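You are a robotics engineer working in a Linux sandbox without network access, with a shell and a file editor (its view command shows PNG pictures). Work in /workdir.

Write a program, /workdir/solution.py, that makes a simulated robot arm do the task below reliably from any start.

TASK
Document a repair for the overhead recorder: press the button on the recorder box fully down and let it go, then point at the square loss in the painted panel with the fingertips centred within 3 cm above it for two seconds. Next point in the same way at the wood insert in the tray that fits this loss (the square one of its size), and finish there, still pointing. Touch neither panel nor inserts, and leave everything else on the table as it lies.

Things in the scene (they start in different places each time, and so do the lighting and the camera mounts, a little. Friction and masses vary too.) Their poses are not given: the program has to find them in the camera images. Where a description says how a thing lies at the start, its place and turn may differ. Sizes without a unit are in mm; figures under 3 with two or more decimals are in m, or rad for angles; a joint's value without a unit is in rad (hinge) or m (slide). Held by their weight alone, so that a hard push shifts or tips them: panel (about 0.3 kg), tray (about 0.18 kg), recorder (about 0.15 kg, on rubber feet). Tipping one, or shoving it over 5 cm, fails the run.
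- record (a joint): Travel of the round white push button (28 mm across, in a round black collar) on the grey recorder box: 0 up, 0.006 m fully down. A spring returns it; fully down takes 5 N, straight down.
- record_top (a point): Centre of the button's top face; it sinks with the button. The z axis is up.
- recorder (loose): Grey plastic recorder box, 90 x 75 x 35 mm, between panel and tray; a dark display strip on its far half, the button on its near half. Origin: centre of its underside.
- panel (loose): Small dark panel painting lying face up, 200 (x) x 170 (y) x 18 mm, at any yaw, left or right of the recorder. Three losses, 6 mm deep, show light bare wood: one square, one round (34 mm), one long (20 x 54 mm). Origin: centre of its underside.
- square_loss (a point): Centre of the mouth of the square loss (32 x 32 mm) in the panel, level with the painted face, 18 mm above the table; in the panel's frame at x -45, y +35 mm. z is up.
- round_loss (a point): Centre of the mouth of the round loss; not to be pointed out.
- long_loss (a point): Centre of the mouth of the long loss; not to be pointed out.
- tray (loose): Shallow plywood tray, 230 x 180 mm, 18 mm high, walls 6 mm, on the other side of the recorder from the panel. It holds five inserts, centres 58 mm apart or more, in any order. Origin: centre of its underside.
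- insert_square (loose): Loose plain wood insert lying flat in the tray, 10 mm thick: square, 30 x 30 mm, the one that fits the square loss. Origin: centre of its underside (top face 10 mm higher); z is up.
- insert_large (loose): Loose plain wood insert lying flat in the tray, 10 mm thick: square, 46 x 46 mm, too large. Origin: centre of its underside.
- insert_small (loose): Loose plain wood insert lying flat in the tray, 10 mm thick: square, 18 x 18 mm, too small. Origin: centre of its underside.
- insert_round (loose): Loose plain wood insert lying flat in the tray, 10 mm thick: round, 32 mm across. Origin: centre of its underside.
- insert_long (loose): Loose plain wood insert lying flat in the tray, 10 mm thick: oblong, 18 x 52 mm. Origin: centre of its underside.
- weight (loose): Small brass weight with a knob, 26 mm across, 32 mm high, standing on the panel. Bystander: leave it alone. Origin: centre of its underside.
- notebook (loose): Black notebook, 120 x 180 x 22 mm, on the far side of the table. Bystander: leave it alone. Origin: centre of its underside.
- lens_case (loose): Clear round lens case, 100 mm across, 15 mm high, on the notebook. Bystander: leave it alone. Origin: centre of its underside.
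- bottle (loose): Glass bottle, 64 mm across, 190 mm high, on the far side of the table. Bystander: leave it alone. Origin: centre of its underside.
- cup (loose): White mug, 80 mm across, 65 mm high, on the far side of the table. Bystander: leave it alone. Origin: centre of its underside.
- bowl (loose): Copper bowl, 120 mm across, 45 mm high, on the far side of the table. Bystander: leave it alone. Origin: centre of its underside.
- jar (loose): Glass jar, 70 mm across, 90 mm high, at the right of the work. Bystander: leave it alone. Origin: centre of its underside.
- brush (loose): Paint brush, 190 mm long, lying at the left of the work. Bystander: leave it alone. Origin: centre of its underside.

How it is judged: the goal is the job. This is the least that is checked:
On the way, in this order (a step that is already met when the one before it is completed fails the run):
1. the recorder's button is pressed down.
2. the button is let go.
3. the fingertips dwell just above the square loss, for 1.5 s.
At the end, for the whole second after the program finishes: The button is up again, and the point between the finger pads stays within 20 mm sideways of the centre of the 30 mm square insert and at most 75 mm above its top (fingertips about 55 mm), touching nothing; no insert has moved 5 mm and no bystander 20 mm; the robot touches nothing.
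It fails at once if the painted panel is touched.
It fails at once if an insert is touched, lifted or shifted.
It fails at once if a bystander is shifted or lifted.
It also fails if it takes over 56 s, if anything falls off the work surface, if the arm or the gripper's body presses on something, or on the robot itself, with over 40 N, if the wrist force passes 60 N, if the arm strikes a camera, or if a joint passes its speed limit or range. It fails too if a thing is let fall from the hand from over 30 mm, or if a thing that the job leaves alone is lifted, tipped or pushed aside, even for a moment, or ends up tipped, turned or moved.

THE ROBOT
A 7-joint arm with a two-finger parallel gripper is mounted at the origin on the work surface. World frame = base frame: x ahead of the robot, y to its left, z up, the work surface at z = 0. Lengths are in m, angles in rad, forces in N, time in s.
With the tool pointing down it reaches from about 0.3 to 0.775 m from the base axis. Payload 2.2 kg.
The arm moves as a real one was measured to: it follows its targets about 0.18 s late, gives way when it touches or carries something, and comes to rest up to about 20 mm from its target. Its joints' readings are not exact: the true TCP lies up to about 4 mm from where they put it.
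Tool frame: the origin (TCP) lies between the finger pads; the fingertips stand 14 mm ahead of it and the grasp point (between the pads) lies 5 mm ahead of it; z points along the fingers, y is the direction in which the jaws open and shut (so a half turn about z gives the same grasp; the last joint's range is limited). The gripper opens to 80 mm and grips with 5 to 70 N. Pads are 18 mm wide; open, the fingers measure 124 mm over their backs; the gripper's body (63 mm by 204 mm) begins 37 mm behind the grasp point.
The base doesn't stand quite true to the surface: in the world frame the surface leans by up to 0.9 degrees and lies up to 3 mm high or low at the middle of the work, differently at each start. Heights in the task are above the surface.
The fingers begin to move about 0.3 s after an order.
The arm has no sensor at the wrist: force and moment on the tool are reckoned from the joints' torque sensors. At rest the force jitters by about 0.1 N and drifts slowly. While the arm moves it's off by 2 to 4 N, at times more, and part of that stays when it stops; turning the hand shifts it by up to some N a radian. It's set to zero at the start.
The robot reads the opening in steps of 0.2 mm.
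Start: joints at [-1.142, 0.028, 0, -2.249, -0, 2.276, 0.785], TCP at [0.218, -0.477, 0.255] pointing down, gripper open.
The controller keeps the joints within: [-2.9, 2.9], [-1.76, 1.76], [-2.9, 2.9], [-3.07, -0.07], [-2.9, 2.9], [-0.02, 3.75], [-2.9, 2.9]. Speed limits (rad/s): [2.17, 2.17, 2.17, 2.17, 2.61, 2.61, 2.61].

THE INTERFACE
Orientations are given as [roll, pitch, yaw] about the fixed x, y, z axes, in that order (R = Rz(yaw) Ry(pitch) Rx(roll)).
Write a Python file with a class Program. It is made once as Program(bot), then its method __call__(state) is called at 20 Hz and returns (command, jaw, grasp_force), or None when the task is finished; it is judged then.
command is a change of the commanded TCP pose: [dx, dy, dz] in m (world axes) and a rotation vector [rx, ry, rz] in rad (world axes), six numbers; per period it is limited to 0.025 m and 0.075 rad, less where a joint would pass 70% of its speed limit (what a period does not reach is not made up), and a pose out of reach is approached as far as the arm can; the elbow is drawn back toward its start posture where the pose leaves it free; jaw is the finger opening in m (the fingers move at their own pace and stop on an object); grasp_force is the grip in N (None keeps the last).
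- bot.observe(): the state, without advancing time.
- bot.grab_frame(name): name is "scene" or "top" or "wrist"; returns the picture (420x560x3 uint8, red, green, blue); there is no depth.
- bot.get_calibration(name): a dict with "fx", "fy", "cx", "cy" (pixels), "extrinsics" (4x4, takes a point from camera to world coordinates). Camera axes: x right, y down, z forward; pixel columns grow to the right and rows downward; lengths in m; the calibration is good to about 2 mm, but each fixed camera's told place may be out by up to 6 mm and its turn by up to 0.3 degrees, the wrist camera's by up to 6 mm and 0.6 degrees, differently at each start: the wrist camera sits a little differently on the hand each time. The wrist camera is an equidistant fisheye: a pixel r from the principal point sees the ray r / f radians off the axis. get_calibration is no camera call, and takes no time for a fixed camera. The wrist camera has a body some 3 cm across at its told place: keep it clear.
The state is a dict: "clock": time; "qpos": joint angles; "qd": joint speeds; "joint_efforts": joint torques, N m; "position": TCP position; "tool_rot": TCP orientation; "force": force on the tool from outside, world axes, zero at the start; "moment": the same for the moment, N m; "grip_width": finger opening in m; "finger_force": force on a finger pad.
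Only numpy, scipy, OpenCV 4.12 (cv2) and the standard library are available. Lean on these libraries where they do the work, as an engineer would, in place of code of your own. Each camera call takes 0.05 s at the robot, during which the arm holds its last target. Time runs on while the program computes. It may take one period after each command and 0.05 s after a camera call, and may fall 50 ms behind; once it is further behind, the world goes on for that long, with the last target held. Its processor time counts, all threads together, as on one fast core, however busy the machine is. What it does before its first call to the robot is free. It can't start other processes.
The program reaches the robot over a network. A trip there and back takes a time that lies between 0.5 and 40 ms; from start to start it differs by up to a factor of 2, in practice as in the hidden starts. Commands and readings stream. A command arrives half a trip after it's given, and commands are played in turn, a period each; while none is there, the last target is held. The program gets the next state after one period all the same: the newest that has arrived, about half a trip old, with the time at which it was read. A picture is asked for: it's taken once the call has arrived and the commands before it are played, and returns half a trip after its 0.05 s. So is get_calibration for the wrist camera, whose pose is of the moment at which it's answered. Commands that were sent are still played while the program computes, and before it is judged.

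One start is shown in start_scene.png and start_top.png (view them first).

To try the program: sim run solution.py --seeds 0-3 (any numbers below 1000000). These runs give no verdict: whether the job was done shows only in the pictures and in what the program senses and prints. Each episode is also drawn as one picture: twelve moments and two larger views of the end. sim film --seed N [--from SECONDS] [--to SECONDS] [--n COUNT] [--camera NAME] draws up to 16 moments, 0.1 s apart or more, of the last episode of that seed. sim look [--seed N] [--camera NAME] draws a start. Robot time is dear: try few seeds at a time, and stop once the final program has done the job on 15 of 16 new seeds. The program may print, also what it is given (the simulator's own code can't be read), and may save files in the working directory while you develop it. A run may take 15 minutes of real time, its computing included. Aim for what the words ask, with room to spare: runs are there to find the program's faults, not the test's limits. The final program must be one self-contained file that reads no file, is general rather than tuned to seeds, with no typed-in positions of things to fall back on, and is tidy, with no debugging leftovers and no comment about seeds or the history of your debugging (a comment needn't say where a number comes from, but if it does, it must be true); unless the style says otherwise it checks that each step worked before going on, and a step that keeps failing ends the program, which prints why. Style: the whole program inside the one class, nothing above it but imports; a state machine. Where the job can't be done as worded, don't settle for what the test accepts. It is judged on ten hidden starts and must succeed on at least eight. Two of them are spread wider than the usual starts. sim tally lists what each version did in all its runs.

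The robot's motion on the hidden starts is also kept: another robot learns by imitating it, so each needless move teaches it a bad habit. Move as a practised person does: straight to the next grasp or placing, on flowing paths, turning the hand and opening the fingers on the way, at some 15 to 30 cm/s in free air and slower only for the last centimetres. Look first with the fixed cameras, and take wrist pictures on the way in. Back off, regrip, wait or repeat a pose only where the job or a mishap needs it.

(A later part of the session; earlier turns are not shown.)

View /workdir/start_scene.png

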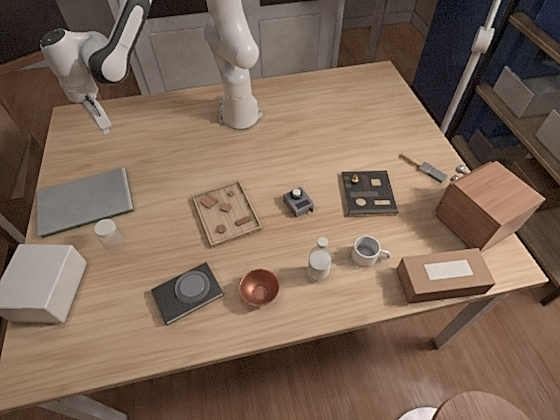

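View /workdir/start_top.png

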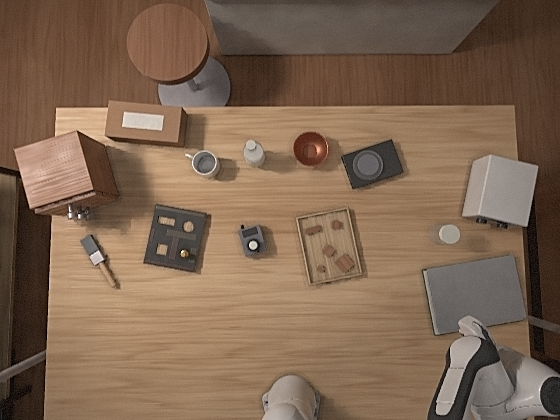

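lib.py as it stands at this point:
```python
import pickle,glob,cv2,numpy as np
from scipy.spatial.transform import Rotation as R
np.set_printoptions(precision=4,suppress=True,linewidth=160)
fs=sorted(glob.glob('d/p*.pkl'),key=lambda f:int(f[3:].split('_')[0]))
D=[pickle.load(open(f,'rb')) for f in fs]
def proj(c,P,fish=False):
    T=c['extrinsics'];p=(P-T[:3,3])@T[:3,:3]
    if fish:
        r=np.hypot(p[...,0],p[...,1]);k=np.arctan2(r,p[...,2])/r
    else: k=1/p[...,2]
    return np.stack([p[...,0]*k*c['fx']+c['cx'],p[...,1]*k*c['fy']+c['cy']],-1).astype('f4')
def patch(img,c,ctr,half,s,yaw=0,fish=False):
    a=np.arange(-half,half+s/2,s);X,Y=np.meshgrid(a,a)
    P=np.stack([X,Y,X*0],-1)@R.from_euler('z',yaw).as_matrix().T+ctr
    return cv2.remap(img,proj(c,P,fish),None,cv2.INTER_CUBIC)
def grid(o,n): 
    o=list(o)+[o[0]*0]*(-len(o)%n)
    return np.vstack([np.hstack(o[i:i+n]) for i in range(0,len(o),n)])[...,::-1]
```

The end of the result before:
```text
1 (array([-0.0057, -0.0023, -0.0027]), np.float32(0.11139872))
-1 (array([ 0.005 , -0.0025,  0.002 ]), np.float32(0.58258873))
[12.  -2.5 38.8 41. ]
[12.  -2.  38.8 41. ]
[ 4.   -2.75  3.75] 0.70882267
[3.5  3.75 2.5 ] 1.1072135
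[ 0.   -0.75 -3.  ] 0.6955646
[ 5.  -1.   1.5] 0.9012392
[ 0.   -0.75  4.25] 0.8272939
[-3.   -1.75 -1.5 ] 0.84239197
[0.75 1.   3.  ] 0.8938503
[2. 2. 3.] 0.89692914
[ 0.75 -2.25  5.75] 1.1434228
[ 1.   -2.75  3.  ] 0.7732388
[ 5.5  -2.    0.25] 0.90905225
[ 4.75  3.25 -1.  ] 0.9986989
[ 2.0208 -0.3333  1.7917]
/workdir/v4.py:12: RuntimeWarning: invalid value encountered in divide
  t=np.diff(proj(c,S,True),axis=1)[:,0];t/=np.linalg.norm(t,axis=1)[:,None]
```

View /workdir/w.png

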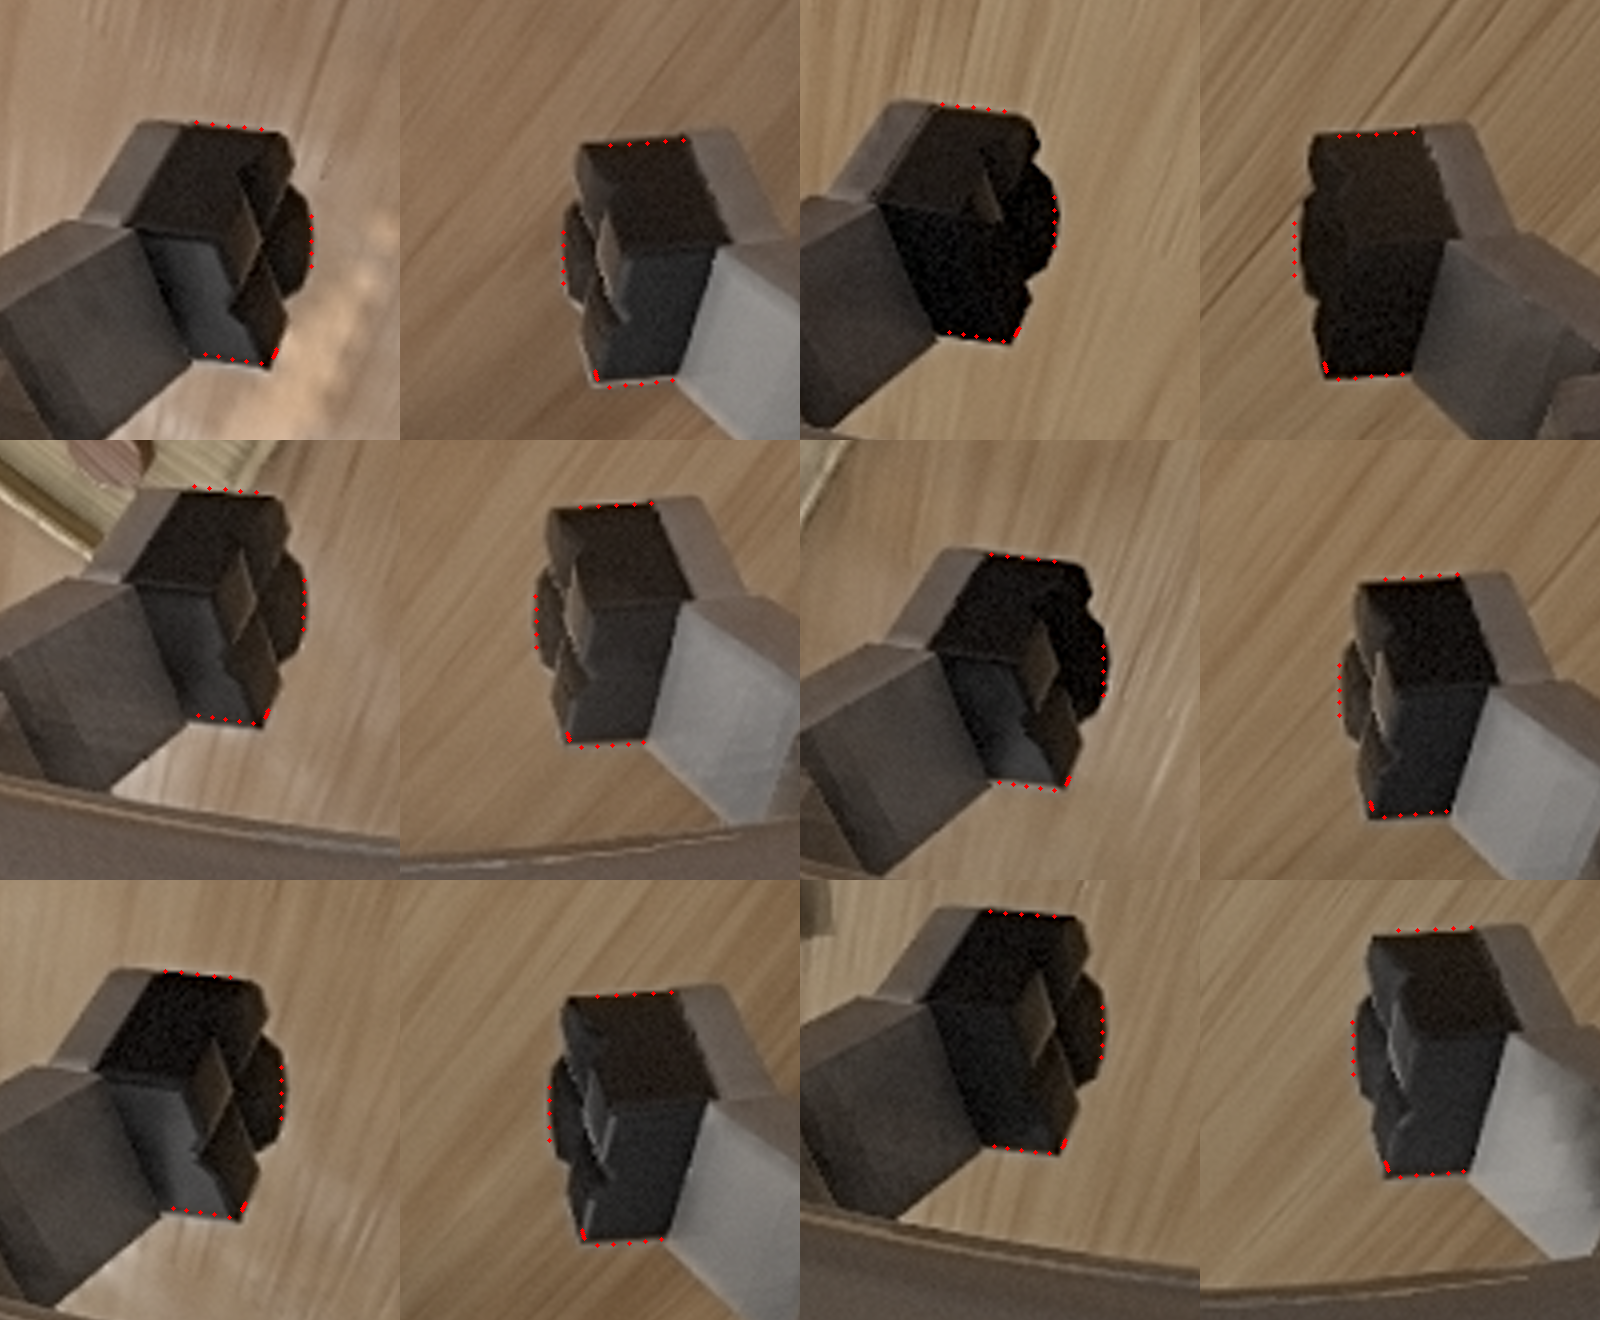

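```bash
cd /workdir; cat > solution.py <<'E'
import itertools

import cv2
import numpy as np
from scipy.interpolate import BSpline
from scipy.ndimage import minimum_filter1d
from scipy.optimize import linear_sum_assignment
from scipy.spatial.transform import Rotation


class Program:
    """Press the recorder's button, point at the square loss, then at the insert that fits it.

    A state machine: survey -> travel -> press -> travel -> point -> travel -> point.
    The fixed cameras give the layout, and wrist pictures taken on the way in centre the
    shut fingertips on each target. Positions are those of the fingertips, in metres.
    """

    # Arm and hand.
    PERIOD = 0.05
    LAG = 0.18
    TIP = 0.014
    UP = np.array([0.0, 0.0, 1.0])
    # Rounded boxes in the tool frame: centre x, y; half size x, y; rounding; underside above the tips.
    HAND = np.array([[0.0, 0.0, 0.009, 0.022, 0.0, 0.0],        # fingers
                     [0.0, 0.0, 0.032, 0.102, 0.0, 0.046],      # body
                     [0.056, 0.012, 0.026, 0.0, 0.022, 0.070],  # camera
                     [0.0, 0.0, 0.0, 0.0, 0.060, 0.100]])       # wrist
    # Straight pieces of one open finger pad's outline as the wrist camera sees it (tool frame, mm).
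    PAD_EDGES = np.array([[[7.0, 49.0, 10.2], [7.0, 42.0, 10.2]],
                          [[-3.0, 38.8, 9.2], [-7.0, 38.8, 6.2]],
                          [[-11.0, 41.0, 0.0], [-11.0, 41.0, -3.0]],
                          [[-11.0, 42.0, -3.8], [-11.0, 48.0, -3.8]]])

    # Motion.
    CRUISE = 0.27
    ACCELERATION = 0.7
    BRAKING = 0.25
    TURN_RATE = 1.1
    CLEARANCE = 0.04
    HOVER = 0.017
    DWELL = 2.2
    PRESS_GAP = 0.012
    PRESS_SPEED = 0.025
    PRESS_FORCE = 9.0
    STROKE = 0.006
    LOOK_HEIGHTS = (0.105, 0.065)
    TRIES = 3

    # Things. Flat shapes are (centre x, centre y, size x, size y or None for a disc, shade).
    TOP = {"button": 0.047, "loss": 0.018, "insert": 0.015}
    BUTTON = ((0, 0, 0.058, 0.058, 0.3), (0, 0, 0.040, None, 0.0), (0, 0, 0.028, None, 1.0))
    LOSS_PLACE = np.array([-0.045, 0.035, 0.0])
    LOSS = ((0, 0, 0.032, 0.032, 1.0),)
    PANEL = ((0, 0, 0.200, 0.170, -1.0), (-0.045, 0.035, 0.032, 0.032, 0.0),
             (0.045, -0.035, 0.034, None, 0.0), (0.050, 0.040, 0.020, 0.054, 0.0))
    TRAY = ((0, 0, 0.236, 0.186, 1.0), (0, 0, 0.212, 0.162, 0.0))
    INSERTS = {"square": (0.030, 0.030), "round": (0.032, None), "large": (0.046, 0.046),
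               "small": (0.018, 0.018), "long": (0.018, 0.052)}
    # Pale upright bystanders that reach above the hand's underside: (height, radius) of visible slices.
    BOTTLE = ((0.03, 0.032), (0.07, 0.032), (0.11, 0.032), (0.19, 0.014))
    JAR = ((0.09, 0.035),)

    def __init__(self, bot):
        cv2.setNumThreads(1)
        self.bot = bot
        self.step = self.survey
        self.jaw = 0.0

    def __call__(self, state):
        self.sense(state)
        try:
            self.step()
        except RuntimeError as reason:
            print(f"Stopped: {reason}")
            return None
        if self.step is None:
            return None
        return self.drive(), self.jaw, 20.0

    # ------------------------------------------------------------------ states

    def survey(self):
        """Find everything with the fixed cameras and plan the three legs."""
        for attempt in range(self.TRIES):
            try:
                top, scene = self.picture("top"), self.picture("scene")
                self.find_layout(top, scene)
                break
            except RuntimeError:
                if attempt == self.TRIES - 1:
                    raise
        self.calibrate_wrist(*self.picture("wrist"))
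        self.reference = self.tip.copy()
        self.yaw = self.rotation.as_euler("xyz")[2]
        self.commanded = (self.tip.copy(), self.rotation)
        self.trim = np.zeros(6)
        self.trail = []
        self.offset = np.zeros(3)
        self.presses = 0
        self.plan_route()
        self.start_leg("button")

    def travel(self):
        """Follow the leg to its target and correct its end from wrist pictures."""
        height = self.tip[2] - self.target()[2]
        near = np.linalg.norm((self.tip - self.target())[:2]) < 0.12
        if self.looks and near and height < self.looks[0] and self.along > self.arc[-1] / 2:
            self.look()
        if self.advance() and self.sighted and not self.looks:
            self.since = self.clock
            if self.name == "button":
                self.start_press()
            else:
                self.steady_since = self.clock
                self.step = self.point
        self.check(self.clock - self.since < 10.0, f"the hand did not get to the {self.name}")

    def press(self):
        """Push straight down until the force is well past the spring's and the button sinks no more."""
        load = self.force[2] - self.rest_force
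        self.depths.append(self.tip[2])
        self.reference[:2] += 0.3 * (self.target() - self.reference)[:2]
        if load < self.PRESS_FORCE:
            self.reference[2] -= self.PRESS_SPEED * self.PERIOD
        elif np.ptp(self.depths[-4:]) < 0.0004:
            error = self.tip - self.target() + self.STROKE * self.UP
            if np.linalg.norm(error[:2]) < 0.005 and abs(error[2]) < 0.012:
                self.offset[2] += error[2]
                self.start_leg("loss")
            else:
                self.retry_press("the fingertips stopped off the button's lowest place")
            return
        if self.tip[2] < self.target()[2] - 0.022 or self.clock - self.since > 5.0:
            self.retry_press("the button's end stop was not felt")

    def point(self):
        """Hold the fingertips just above the target until they have been there for the dwell time."""
        goal = self.target() + self.HOVER * self.UP
        self.reference += 0.3 * (goal - self.reference)
        if np.linalg.norm(self.tip - goal) > 0.005:
            self.steady_since = self.clock
        if self.clock - self.steady_since >= self.DWELL:
            if self.name == "loss":
                self.start_leg("insert")
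            else:
                self.step = None
        self.check(self.clock - self.since < 8.0, f"the fingertips did not settle over the {self.name}")

    # ------------------------------------------------------------- transitions

    @staticmethod
    def check(condition, reason):
        if not condition:
            raise RuntimeError(reason)

    def target(self):
        return self.places[self.name] + self.offset

    def stop_above(self, name):
        return self.places[name] + self.offset + (self.PRESS_GAP if name == "button" else self.HOVER) * self.UP

    def start_leg(self, name):
        self.name = name
        end_yaw, bow = self.route[name]
        self.path, self.progress = self.curve(self.reference, self.stop_above(name), bow, 200)
        self.yaws = self.yaw + (end_yaw - self.yaw) * self.progress
        steps = np.diff(self.path, axis=0)
        lengths = np.linalg.norm(steps, axis=1)
        self.arc = np.r_[0.0, np.cumsum(lengths)]
        bend = np.linalg.norm(np.gradient(steps / lengths[:, None], axis=0), axis=1) / lengths
        turn = np.abs(np.diff(self.yaws)) / lengths
        limit = np.minimum(np.sqrt(self.ACCELERATION / (bend + 1e-6)), self.TURN_RATE / (turn + 1e-6))
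        end_speed = self.PRESS_SPEED if name == "button" else 0.01
        braking = np.sqrt(end_speed ** 2 + 2 * self.BRAKING * (self.arc[-1] - self.arc[1:]))
        self.limit = np.minimum(minimum_filter1d(limit, 15), braking).clip(max=self.CRUISE)
        self.along = self.speed = 0.0
        self.shift = np.zeros(3)
        self.looks = list(self.LOOK_HEIGHTS)
        self.sighted = False
        self.misses = 0
        self.forces = []
        self.since = self.clock
        self.step = self.travel

    def start_press(self):
        self.check(self.opening < 0.004, "the fingers did not shut")
        self.rest_force = np.median(self.forces[-5:])
        self.depths = [np.inf]
        self.step = self.press

    def retry_press(self, reason):
        self.presses += 1
        self.check(self.presses < self.TRIES, reason)
        self.start_leg("button")

    # ------------------------------------------------------------------ motion

    def sense(self, state):
        self.clock = state["clock"]
        self.rotation = Rotation.from_euler("xyz", state["tool_rot"])
        self.tip = state["position"] + self.rotation.apply(self.TIP * self.UP)
        self.force = state["force"]
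        self.opening = state["grip_width"]

    def advance(self):
        """Move the reference one period along the leg; true at its end."""
        self.forces.append(self.force[2])
        limit = np.interp(self.along, self.arc[1:], self.limit)
        if not self.sighted:
            room = max(self.arc[-1] - 0.02 - self.along, 0.0)
            limit = min(limit, np.sqrt(2 * self.ACCELERATION * room), room / self.PERIOD)
        self.speed = min(self.speed + self.ACCELERATION * self.PERIOD, limit)
        self.along = min(self.along + self.speed * self.PERIOD, self.arc[-1])
        self.shift += 0.3 * (self.stop_above(self.name) - self.path[-1] - self.shift)
        self.reference = np.array([np.interp(self.along, self.arc, axis) for axis in self.path.T]) + self.shift
        self.yaw = np.interp(self.along, self.arc, self.yaws)
        return self.along == self.arc[-1]

    def drive(self):
        """The command that follows the reference, with integral trim against the arm's standing error."""
        self.trail.append([self.clock, *self.reference, self.yaw])
        trail = np.array(self.trail[-20:])
        due = np.array([np.interp(self.clock - self.LAG, trail[:, 0], column) for column in trail.T[1:]])
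        error = np.r_[due[:3] - self.tip, (self.pointing_down(due[3]) * self.rotation.inv()).as_rotvec()]
        if self.step == self.press:
            error[2] = 0.0
        self.trim = np.clip(self.trim + 2.0 * self.PERIOD * error, -0.06, 0.06)
        position = self.reference + self.trim[:3]
        rotation = Rotation.from_rotvec(self.trim[3:]) * self.pointing_down(self.yaw)
        move = position - self.commanded[0]
        turn = (rotation * self.commanded[1].inv()).as_rotvec()
        move *= 0.024 / max(np.linalg.norm(move), 0.024)
        turn *= 0.072 / max(np.linalg.norm(turn), 0.072)
        self.commanded = (self.commanded[0] + move, Rotation.from_rotvec(turn) * self.commanded[1])
        return np.r_[move, turn]

    @staticmethod
    def pointing_down(yaw):
        return Rotation.from_euler("xyz", [np.pi, 0.0, yaw])

    def curve(self, start, end, bow, count):
        """An arch that lands vertically, bowed toward the base; and the share of the turn made along it."""
        span = (end - start) * [1, 1, 0]
        middle = (start + end) * [1, 1, 0]
        inward = -bow * middle / np.linalg.norm(middle)
        crest = end + 0.10 * self.UP - 0.2 * span + inward
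        if start[2] > crest[2]:
            rise = [start + 0.15 * (crest - start), start + 0.5 * (crest - start) + 0.5 * inward]
        else:
            rise = [start + 0.045 * self.UP, start + 0.085 * self.UP + 0.15 * span + inward]
        points = [start, *rise, crest, end + 0.08 * self.UP, end + 0.03 * self.UP, end]
        control = np.c_[points, [0, 0, 0.2, 0.85, 1, 1, 1]]
        samples = BSpline(np.r_[0, 0, 0, np.linspace(0, 1, 5), 1, 1, 1], control, 3)(np.linspace(0, 1, count))
        return samples[:, :3], samples[:, 3]

    def gap(self, path, yaws):
        """Least distance between the hand and the tall bystanders along a path, for each row of yaws."""
        least = np.full(yaws.shape[:-1], 1.0)
        cos, sin = np.cos(yaws), np.sin(yaws)
        for (place, radius, top), (x, y, half_x, half_y, rounding, underside) in itertools.product(
                self.obstacles, self.HAND):
            dx, dy = (place - path)[:, :2].T
            beside = np.hypot((np.abs(cos * dx + sin * dy - x) - half_x).clip(0),
                              (np.abs(sin * dx - cos * dy - y) - half_y).clip(0)) - rounding - radius
            least = np.minimum(least, np.maximum(beside, path[:, 2] + underside - top).min(-1))
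        return least

    def plan_route(self):
        """Choose each leg's final yaw and bow: clear of the bystanders, with the least turning and detour."""
        start, yaws, costs, routes = self.reference, np.array([self.yaw]), np.zeros(1), [{}]
        bows = (0.0, 0.05, 0.10, 0.16)
        for name in ("button", "loss", "insert"):
            end = self.stop_above(name)
            twists = np.linspace(-1.6, 1.6, 17)
            ends = np.arctan2(end[1], end[0]) + twists
            turns = ends - yaws[:, None]
            table = []
            for bow in bows:
                path, progress = self.curve(start, end, bow, 30)
                gap = self.gap(path, yaws[:, None, None] + turns[..., None] * progress)
                crowding = ((self.CLEARANCE - gap).clip(0) / 0.01) ** 2
                table.append(costs[:, None] + turns ** 2 + 0.2 * twists ** 2 + 8 * bow + crowding)
            table = np.concatenate(table)
            chosen = (divmod(row, len(yaws)) for row in table.argmin(0))
            routes = [{**routes[before], name: (yaw, bows[bow])} for yaw, (bow, before) in zip(ends, chosen)]
            start, yaws, costs = end, ends, table.min(0)
        self.route = routes[costs.argmin()]

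    # ------------------------------------------------------------------ vision

    def picture(self, name):
        camera = dict(self.bot.get_calibration(name), fisheye=name == "wrist")
        return self.bot.grab_frame(name), camera

    def tool_pose(self):
        pose = np.eye(4)
        pose[:3, :3] = self.rotation.as_matrix()
        pose[:3, 3] = self.tip - self.TIP * pose[:3, 2]
        return pose

    @staticmethod
    def project(camera, points):
        pose = np.float32(camera["extrinsics"])
        x, y, z = np.moveaxis((np.float32(points) - pose[:3, 3]) @ pose[:3, :3], -1, 0)
        if camera["fisheye"]:
            radius = np.hypot(x, y) + 1e-9
            z = radius / np.arctan2(radius, z)
        return np.float32(np.stack([x / z * camera["fx"] + camera["cx"], y / z * camera["fy"] + camera["cy"]], -1))

    @staticmethod
    def level_grid(centre, half, step):
        """Points of a level plane, with x along the columns and y along the rows."""
        counts = np.round(np.broadcast_to(half, 2) / step)
        x, y = np.meshgrid(*(np.arange(-n, n + 1) * step for n in counts))
        return np.stack([x, y, np.zeros_like(x)], -1) + centre

    def sample(self, image, camera, points):
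        return cv2.remap(image, self.project(camera, points), None, cv2.INTER_LINEAR,
                         borderMode=cv2.BORDER_REPLICATE)

    @staticmethod
    def log_channels(image):
        return cv2.split(np.log(np.float32(image) + 25))

    @staticmethod
    def stencil(shapes, half, step, yaw):
        """The flat shapes painted over each other, turned by yaw."""
        axis = np.arange(-round(half / step), round(half / step) + 1, dtype=np.float32) * step
        x = np.cos(yaw) * axis + np.sin(yaw) * axis[:, None]
        y = np.cos(yaw) * axis[:, None] - np.sin(yaw) * axis
        paint = np.zeros_like(x)
        for cx, cy, length, width, shade in shapes:
            if width is None:
                outside = np.hypot(x - cx, y - cy) - length / 2
            else:
                outside = np.maximum(np.abs(x - cx) - length / 2, np.abs(y - cy) - width / 2)
            paint += (0.5 - outside / (1.5 * step)).clip(0, 1) * (shade - paint)
        return np.float32(paint)

    def match(self, view, grid, shapes, half, yaws=(0.0,), allowed=True):
        """Best (correlation, place, yaw) of the shapes in a view sampled on a level grid."""
        step = grid[0, 1, 0] - grid[0, 0, 0]
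        rim = round(half / step)
        inner = np.s_[rim:-rim, rim:-rim]
        mask = np.uint8(np.broadcast_to(allowed, view.shape)[inner])
        found = []
        for yaw in yaws:
            scores = cv2.matchTemplate(view, self.stencil(shapes, half, step, yaw), cv2.TM_CCOEFF_NORMED)
            _, score, _, (column, row) = cv2.minMaxLoc(scores, mask)
            found.append((score, grid[inner][row, column].copy(), yaw))
        return max(found, key=lambda item: item[0])

    def find_layout(self, top, scene):
        image, camera = top
        red, green, blue = self.log_channels(image)
        loss, panel = self.find_loss(red, camera)
        button = self.find_button(blue, camera, panel)
        tray = self.find_tray(green, camera, panel, button)
        insert, self.runner_up = self.find_inserts(red - green, camera, *tray)
        self.places = {"button": button, "loss": loss, "insert": insert}
        self.obstacles = self.find_obstacles((top, scene), button)

    def workspace(self, height, step):
        return self.level_grid([0.55, 0.0, height], (0.36, 0.62), step)

    def find_loss(self, red, camera):
        grid = self.workspace(self.TOP["loss"], 0.006)
        view = self.sample(cv2.GaussianBlur(red, (0, 0), 0.8), camera, grid)
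        _, centre, yaw = self.match(view, grid, self.PANEL, 0.12, np.radians(np.arange(0, 360, 8)))
        grid = self.level_grid(centre, 0.13, 0.002)
        yaws = yaw + np.radians(np.arange(-6, 7, 1.5))
        score, centre, self.panel_yaw = self.match(self.sample(red, camera, grid), grid, self.PANEL, 0.116,
                                                   np.r_[yaws, yaws + np.pi])
        self.check(score > 0.6, "the panel was not found")
        return centre + Rotation.from_euler("z", self.panel_yaw).apply(self.LOSS_PLACE), centre

    def find_button(self, blue, camera, panel):
        grid = self.workspace(self.TOP["button"], 0.002)
        distance = np.linalg.norm(grid - panel, axis=-1)
        score, centre, _ = self.match(self.sample(blue, camera, grid), grid, self.BUTTON, 0.026,
                                      allowed=(distance > 0.12) & (distance < 0.5))
        self.check(score > 0.6, "the recorder's button was not found")
        return centre

    def find_tray(self, green, camera, panel, button):
        """Centre and yaw of the tray's rim, beyond the recorder as seen from the panel."""
        edges = np.hypot(cv2.Sobel(green, -1, 1, 0), cv2.Sobel(green, -1, 0, 1)).clip(max=0.6)
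        grid = self.workspace(0.016, 0.005)
        offset = grid - button
        allowed = (offset @ (panel - button) < 0) & (np.linalg.norm(offset, axis=-1) < 0.5)
        score, centre, yaw = self.match(self.sample(edges, camera, grid), grid, self.TRAY, 0.135,
                                        np.radians(np.arange(0, 180, 5)), allowed)
        self.check(score > 0.3, "the tray was not found")
        return centre, yaw

    def insert_fit(self, view, grid, kind, angle_step):
        length, width = self.INSERTS[kind]
        symmetry = 1 if width is None else 90 if width == length else 180
        return self.match(view, grid, ((0, 0, length, width, 1.0),), 0.030,
                          np.radians(np.arange(0, symmetry, angle_step)))

    def find_inserts(self, redness, camera, tray, tray_yaw):
        """Tell the five reddish blobs in the tray apart; the places of the square and of the round one."""
        grid = self.level_grid([tray[0], tray[1], self.TOP["insert"] - 0.005], 0.15, 0.002)
        local = np.abs((grid - tray) @ Rotation.from_euler("z", tray_yaw).as_matrix())
        blobs = cv2.GaussianBlur(self.sample(redness, camera, grid), (0, 0), 3)
        free = (local[..., 0] < 0.100) & (local[..., 1] < 0.075)
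        fits = []
        for _ in self.INSERTS:
            column, row = cv2.minMaxLoc(blobs, np.uint8(free))[3]
            patch = self.level_grid(grid[row, column], 0.048, 0.0015)
            view = self.sample(redness, camera, patch)
            fits.append([self.insert_fit(view, patch, kind, 15) for kind in self.INSERTS])
            centre = max(fits[-1], key=lambda fit: fit[0])[1]
            free &= np.linalg.norm(grid - centre, axis=-1) > 0.042
        scores = np.array([[fit[0] for fit in row] for row in fits])
        kinds, blobs = linear_sum_assignment(scores.T, maximize=True)
        self.check(scores[blobs[0], 0] > 0.6, "the square insert was not found")
        return [fits[blobs[kind]][kind][1] + 0.005 * self.UP for kind in kinds[:2]]

    def find_obstacles(self, pictures, button):
        """(place, radius, height) of the bottle and the jar, from their pale outlines in both fixed views."""
        views = []
        for image, camera in pictures:
            red, _, blue = self.log_channels(image)
            table = self.workspace(0.0, 0.02)
            tint, light = (channel - np.median(self.sample(channel, camera, table)) for channel in (blue - red, blue))
            views.append((np.minimum(tint / 0.2, light / 0.15).clip(0, 1), camera))
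        grid = self.workspace(0.0, 0.008)
        right = min(place[1] for place in self.places.values())
        obstacles = []
        for slices, allowed in ((self.BOTTLE, grid[..., 1] > right - 0.1), (self.JAR, grid[..., 1] < right - 0.05)):
            scores = []
            for pale, camera in views:
                across = np.cross(grid - camera["extrinsics"][:3, 3], self.UP)
                across /= np.linalg.norm(across, axis=-1, keepdims=True) + 1e-9
                along = np.cross(across, self.UP)
                for height, radius in slices:
                    centre = grid + height * self.UP
                    inside = [self.sample(pale, camera, centre + 0.6 * radius * way)
                              for way in (across, -across, along, -along)]
                    outside = [self.sample(pale, camera, centre + (radius + 0.012) * way) for way in (across, -across)]
                    scores.append(np.mean(inside, 0) - 0.6 * np.mean(outside, 0))
            _, score, _, (column, row) = cv2.minMaxLoc(np.mean(scores, 0), np.uint8(allowed))
            if score > 0.4:
                obstacles.append((grid[row, column], slices[0][1], slices[-1][0]))
        return obstacles

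    def calibrate_wrist(self, image, camera):
        """Correct the camera's place on the hand until the open pads' outlines fit the picture."""
        mount = np.linalg.inv(self.tool_pose()) @ camera["extrinsics"]
        self.wrist = dict(camera, extrinsics=mount)
        edges = np.concatenate([self.PAD_EDGES, self.PAD_EDGES[:, ::-1] * [1, -1, 1]]) / 1000
        points = np.linspace(edges[:, 0], edges[:, 1], 4, axis=1).reshape(-1, 3)
        tangents = np.diff(self.project(self.wrist, edges), axis=1)[:, 0]
        normals = tangents[:, ::-1] * [-1, 1] / np.linalg.norm(tangents, axis=1, keepdims=True)
        outward = np.float32(1.5 * normals.repeat(4, axis=0))
        light = cv2.GaussianBlur(self.log_channels(image)[0], (0, 0), 0.7)
        shift = np.zeros(3)
        for step, count in ((0.001, 8), (0.00025, 4)):
            shifts = shift + step * (np.indices([2 * count + 1] * 3).reshape(3, -1).T - count)
            pixels = self.project(self.wrist, points - shifts[:, None])
            contrast = np.mean(cv2.remap(light, pixels + outward, None, cv2.INTER_LINEAR)
                               - cv2.remap(light, pixels - outward, None, cv2.INTER_LINEAR), axis=1)
            shift = shifts[contrast.argmax()]
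        self.check(contrast.max() > 0.2, "the finger pads were not found in the wrist picture")
        mount[:3, 3] += shift

    def wrist_picture(self):
        image = self.bot.grab_frame("wrist")
        self.sense(self.bot.observe())
        return image, dict(self.wrist, extrinsics=self.tool_pose() @ self.wrist["extrinsics"])

    def look(self):
        """Measure the target in a wrist picture and correct the offset of the fixed cameras' layout."""
        image, camera = self.wrist_picture()
        red, green, blue = self.log_channels(image)
        if self.name == "insert":
            grid = self.level_grid(self.target() - 0.005 * self.UP, 0.048, 0.001)
            view = self.sample(red - green, camera, grid)
            fits = {kind: self.insert_fit(view, grid, kind, 10) for kind in ("square", "round")}
            score, place, _ = fits["square"]
        else:
            grid = self.level_grid(self.target(), 0.048, 0.0005)
            if self.name == "button":
                score, place, _ = self.match(self.sample(blue, camera, grid), grid, self.BUTTON, 0.022)
            else:
                score, place, _ = self.match(self.sample(red, camera, grid), grid, self.LOSS, 0.026, [self.panel_yaw])
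        if score > 0.7:
            self.offset[:2] = (place - self.places[self.name])[:2]
            self.sighted = True
        else:
            self.misses += 1
        if self.sighted or len(self.looks) > 1:
            self.looks.pop(0)
        self.check(self.misses < 2 * self.TRIES, f"the wrist camera does not see the {self.name}")
E
cat > off.py <<'E'
from lib import *
import time,sys
from solution import Program
class B:
    def __init__(s,d):s.d=d
    def grab_frame(s,n):return s.d[n][0]
    def get_calibration(s,n):return s.d[n][1]
class P(Program):
    def check(s,c,r):
        l=sys._getframe(1).f_locals
        if 'scores' in l: S=l['scores'][l['blobs']];s.log.append('ins %s marg %.3f %.3f'%(np.diag(S).round(2),S[0,0]-S[0,1],S[1,1]-S[1,0]))
        elif 'score' in l: s.log.append('%.2f'%l['score'])
        elif 'shift' in l: s.log.append('%.2f'%l['contrast'].max());SH.append(l['shift']*1e3)
        if not c: s.log.append('FAIL '+r)
o=[];SH=[]
a=int(sys.argv[1]) if len(sys.argv)>1 else 0
for i,d in list(enumerate(D))[a:]:
    p=P(B(d));p.log=[];t=time.process_time();p(d['st']);t=time.process_time()-t
    im=d['top'][0].copy();im=cv2.resize(im,None,fx=1.6,fy=1.6);c=d['top'][1]
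    U=lambda x:tuple(int(v) for v in proj(c,np.array(x))*1.6+.3)
    for k,col in zip(p.places,[(255,0,0),(0,255,0),(0,0,255)]):cv2.circle(im,U(p.places[k]),3,col,-1)
    for pl,r,h in p.obstacles: cv2.line(im,U(pl),U(pl+[0,0,h]),(255,0,255),3)
    s,y=p.reference,p.yaw;G=[]
    for k in p.route:
        e=p.stop_above(k);pa,pr=p.curve(s,e,p.route[k][1],60);G.append(float(p.gap(pa,y+(p.route[k][0]-y)*pr)));s,y=e,p.route[k][0]
        cv2.polylines(im,[np.array([U(x*[1,1,0]) for x in pa])],False,(0,255,255))
        cv2.line(im,U(e),U(e+.082*np.array([np.cos(y),np.sin(y),0])),(255,255,0),1)
    print(i,'%.2fs'%t,*p.log,[(int(np.degrees(a)),b) for a,b in p.route.values()],np.round(G,3),len(p.obstacles))
    o.append(im[170:520,170:830])
print(np.mean(SH,0),np.std(SH,0))
cv2.imwrite('o.png',grid(o[-15:],3))
E
OMP_NUM_THREADS=1 OPENBLAS_NUM_THREADS=1 python3 off.py
```

View /workdir/o.png

```text
0 0.17s 0.89 0.88 0.47 ins [0.91 0.92 0.87 0.91 0.91] marg 0.017 0.011 0.69 [(-50, 0.0), (-33, 0.0), (-35, 0.0)] [0.134 0.065 0.065] 2
1 0.16s 0.91 0.85 0.47 ins [0.91 0.94 0.92 0.86 0.91] marg 0.031 0.019 1.10 [(-51, 0.0), (-41, 0.0), (-29, 0.0)] [0.073 0.055 0.055] 2
2 0.16s 0.92 0.91 0.54 ins [0.9  0.95 0.91 0.87 0.91] marg 0.036 0.019 0.68 [(-48, 0.0), (-33, 0.0), (-35, 0.0)] [0.165 0.152 0.087] 2
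3 0.16s 0.92 0.86 0.51 ins [0.91 0.95 0.9  0.85 0.94] marg 0.029 0.025 0.88 [(-42, 0.0), (-31, 0.0), (-29, 0.0)] [0.1   0.077 0.056] 2
4 0.16s 0.94 0.85 0.51 ins [0.9  0.94 0.9  0.85 0.94] marg 0.033 0.023 0.81 [(-42, 0.0), (-31, 0.0), (-23, 0.0)] [0.129 0.091 0.04 ] 2
5 0.16s 0.89 0.83 0.48 ins [0.85 0.96 0.86 0.83 0.84] marg 0.055 0.024 0.82 [(-32, 0.0), (-17, 0.0), (-11, 0.0)] [0.041 0.041 0.11 ] 2
6 0.16s 0.92 0.87 0.45 ins [0.77 0.85 0.83 0.82 0.8 ] marg 0.071 -0.017 0.87 [(-43, 0.0), (-37, 0.0), (-32, 0.0)] [0.182 0.131 0.103] 2
7 0.16s 0.90 0.85 0.47 ins [0.9  0.95 0.87 0.87 0.91] marg 0.021 0.022 0.86 [(-44, 0.0), (-31, 0.0), (-25, 0.0)] [0.207 0.219 0.209] 2
8 0.16s 0.91 0.90 0.45 ins [0.85 0.87 0.9  0.76 0.81] marg 0.033 -0.027 1.11 [(-18, 0.0), (-11, 0.0), (-18, 0.0)] [0.05  0.042 0.082] 2
9 0.16s 0.89 0.85 0.46 ins [0.84 0.9  0.93 0.8  0.87] marg 0.052 -0.000 0.76 [(-45, 0.0), (-37, 0.0), (-30, 0.0)] [0.175 0.124 0.096] 2
10 0.16s 0.89 0.87 0.40 ins [0.89 0.89 0.86 0.86 0.9 ] marg 0.031 -0.005 0.87 [(-57, 0.0), (-70, 0.05), (-63, 0.1)] [0.086 0.038 0.044] 2
11 0.17s 0.87 0.91 0.49 ins [0.91 0.92 0.87 0.91 0.87] marg 0.032 0.016 1.00 [(-63, 0.0), (-63, 0.05), (-57, 0.05)] [0.173 0.045 0.04 ] 2
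[ 0.     -0.3542  0.    ] [2.4044 2.1541 2.5021]
```

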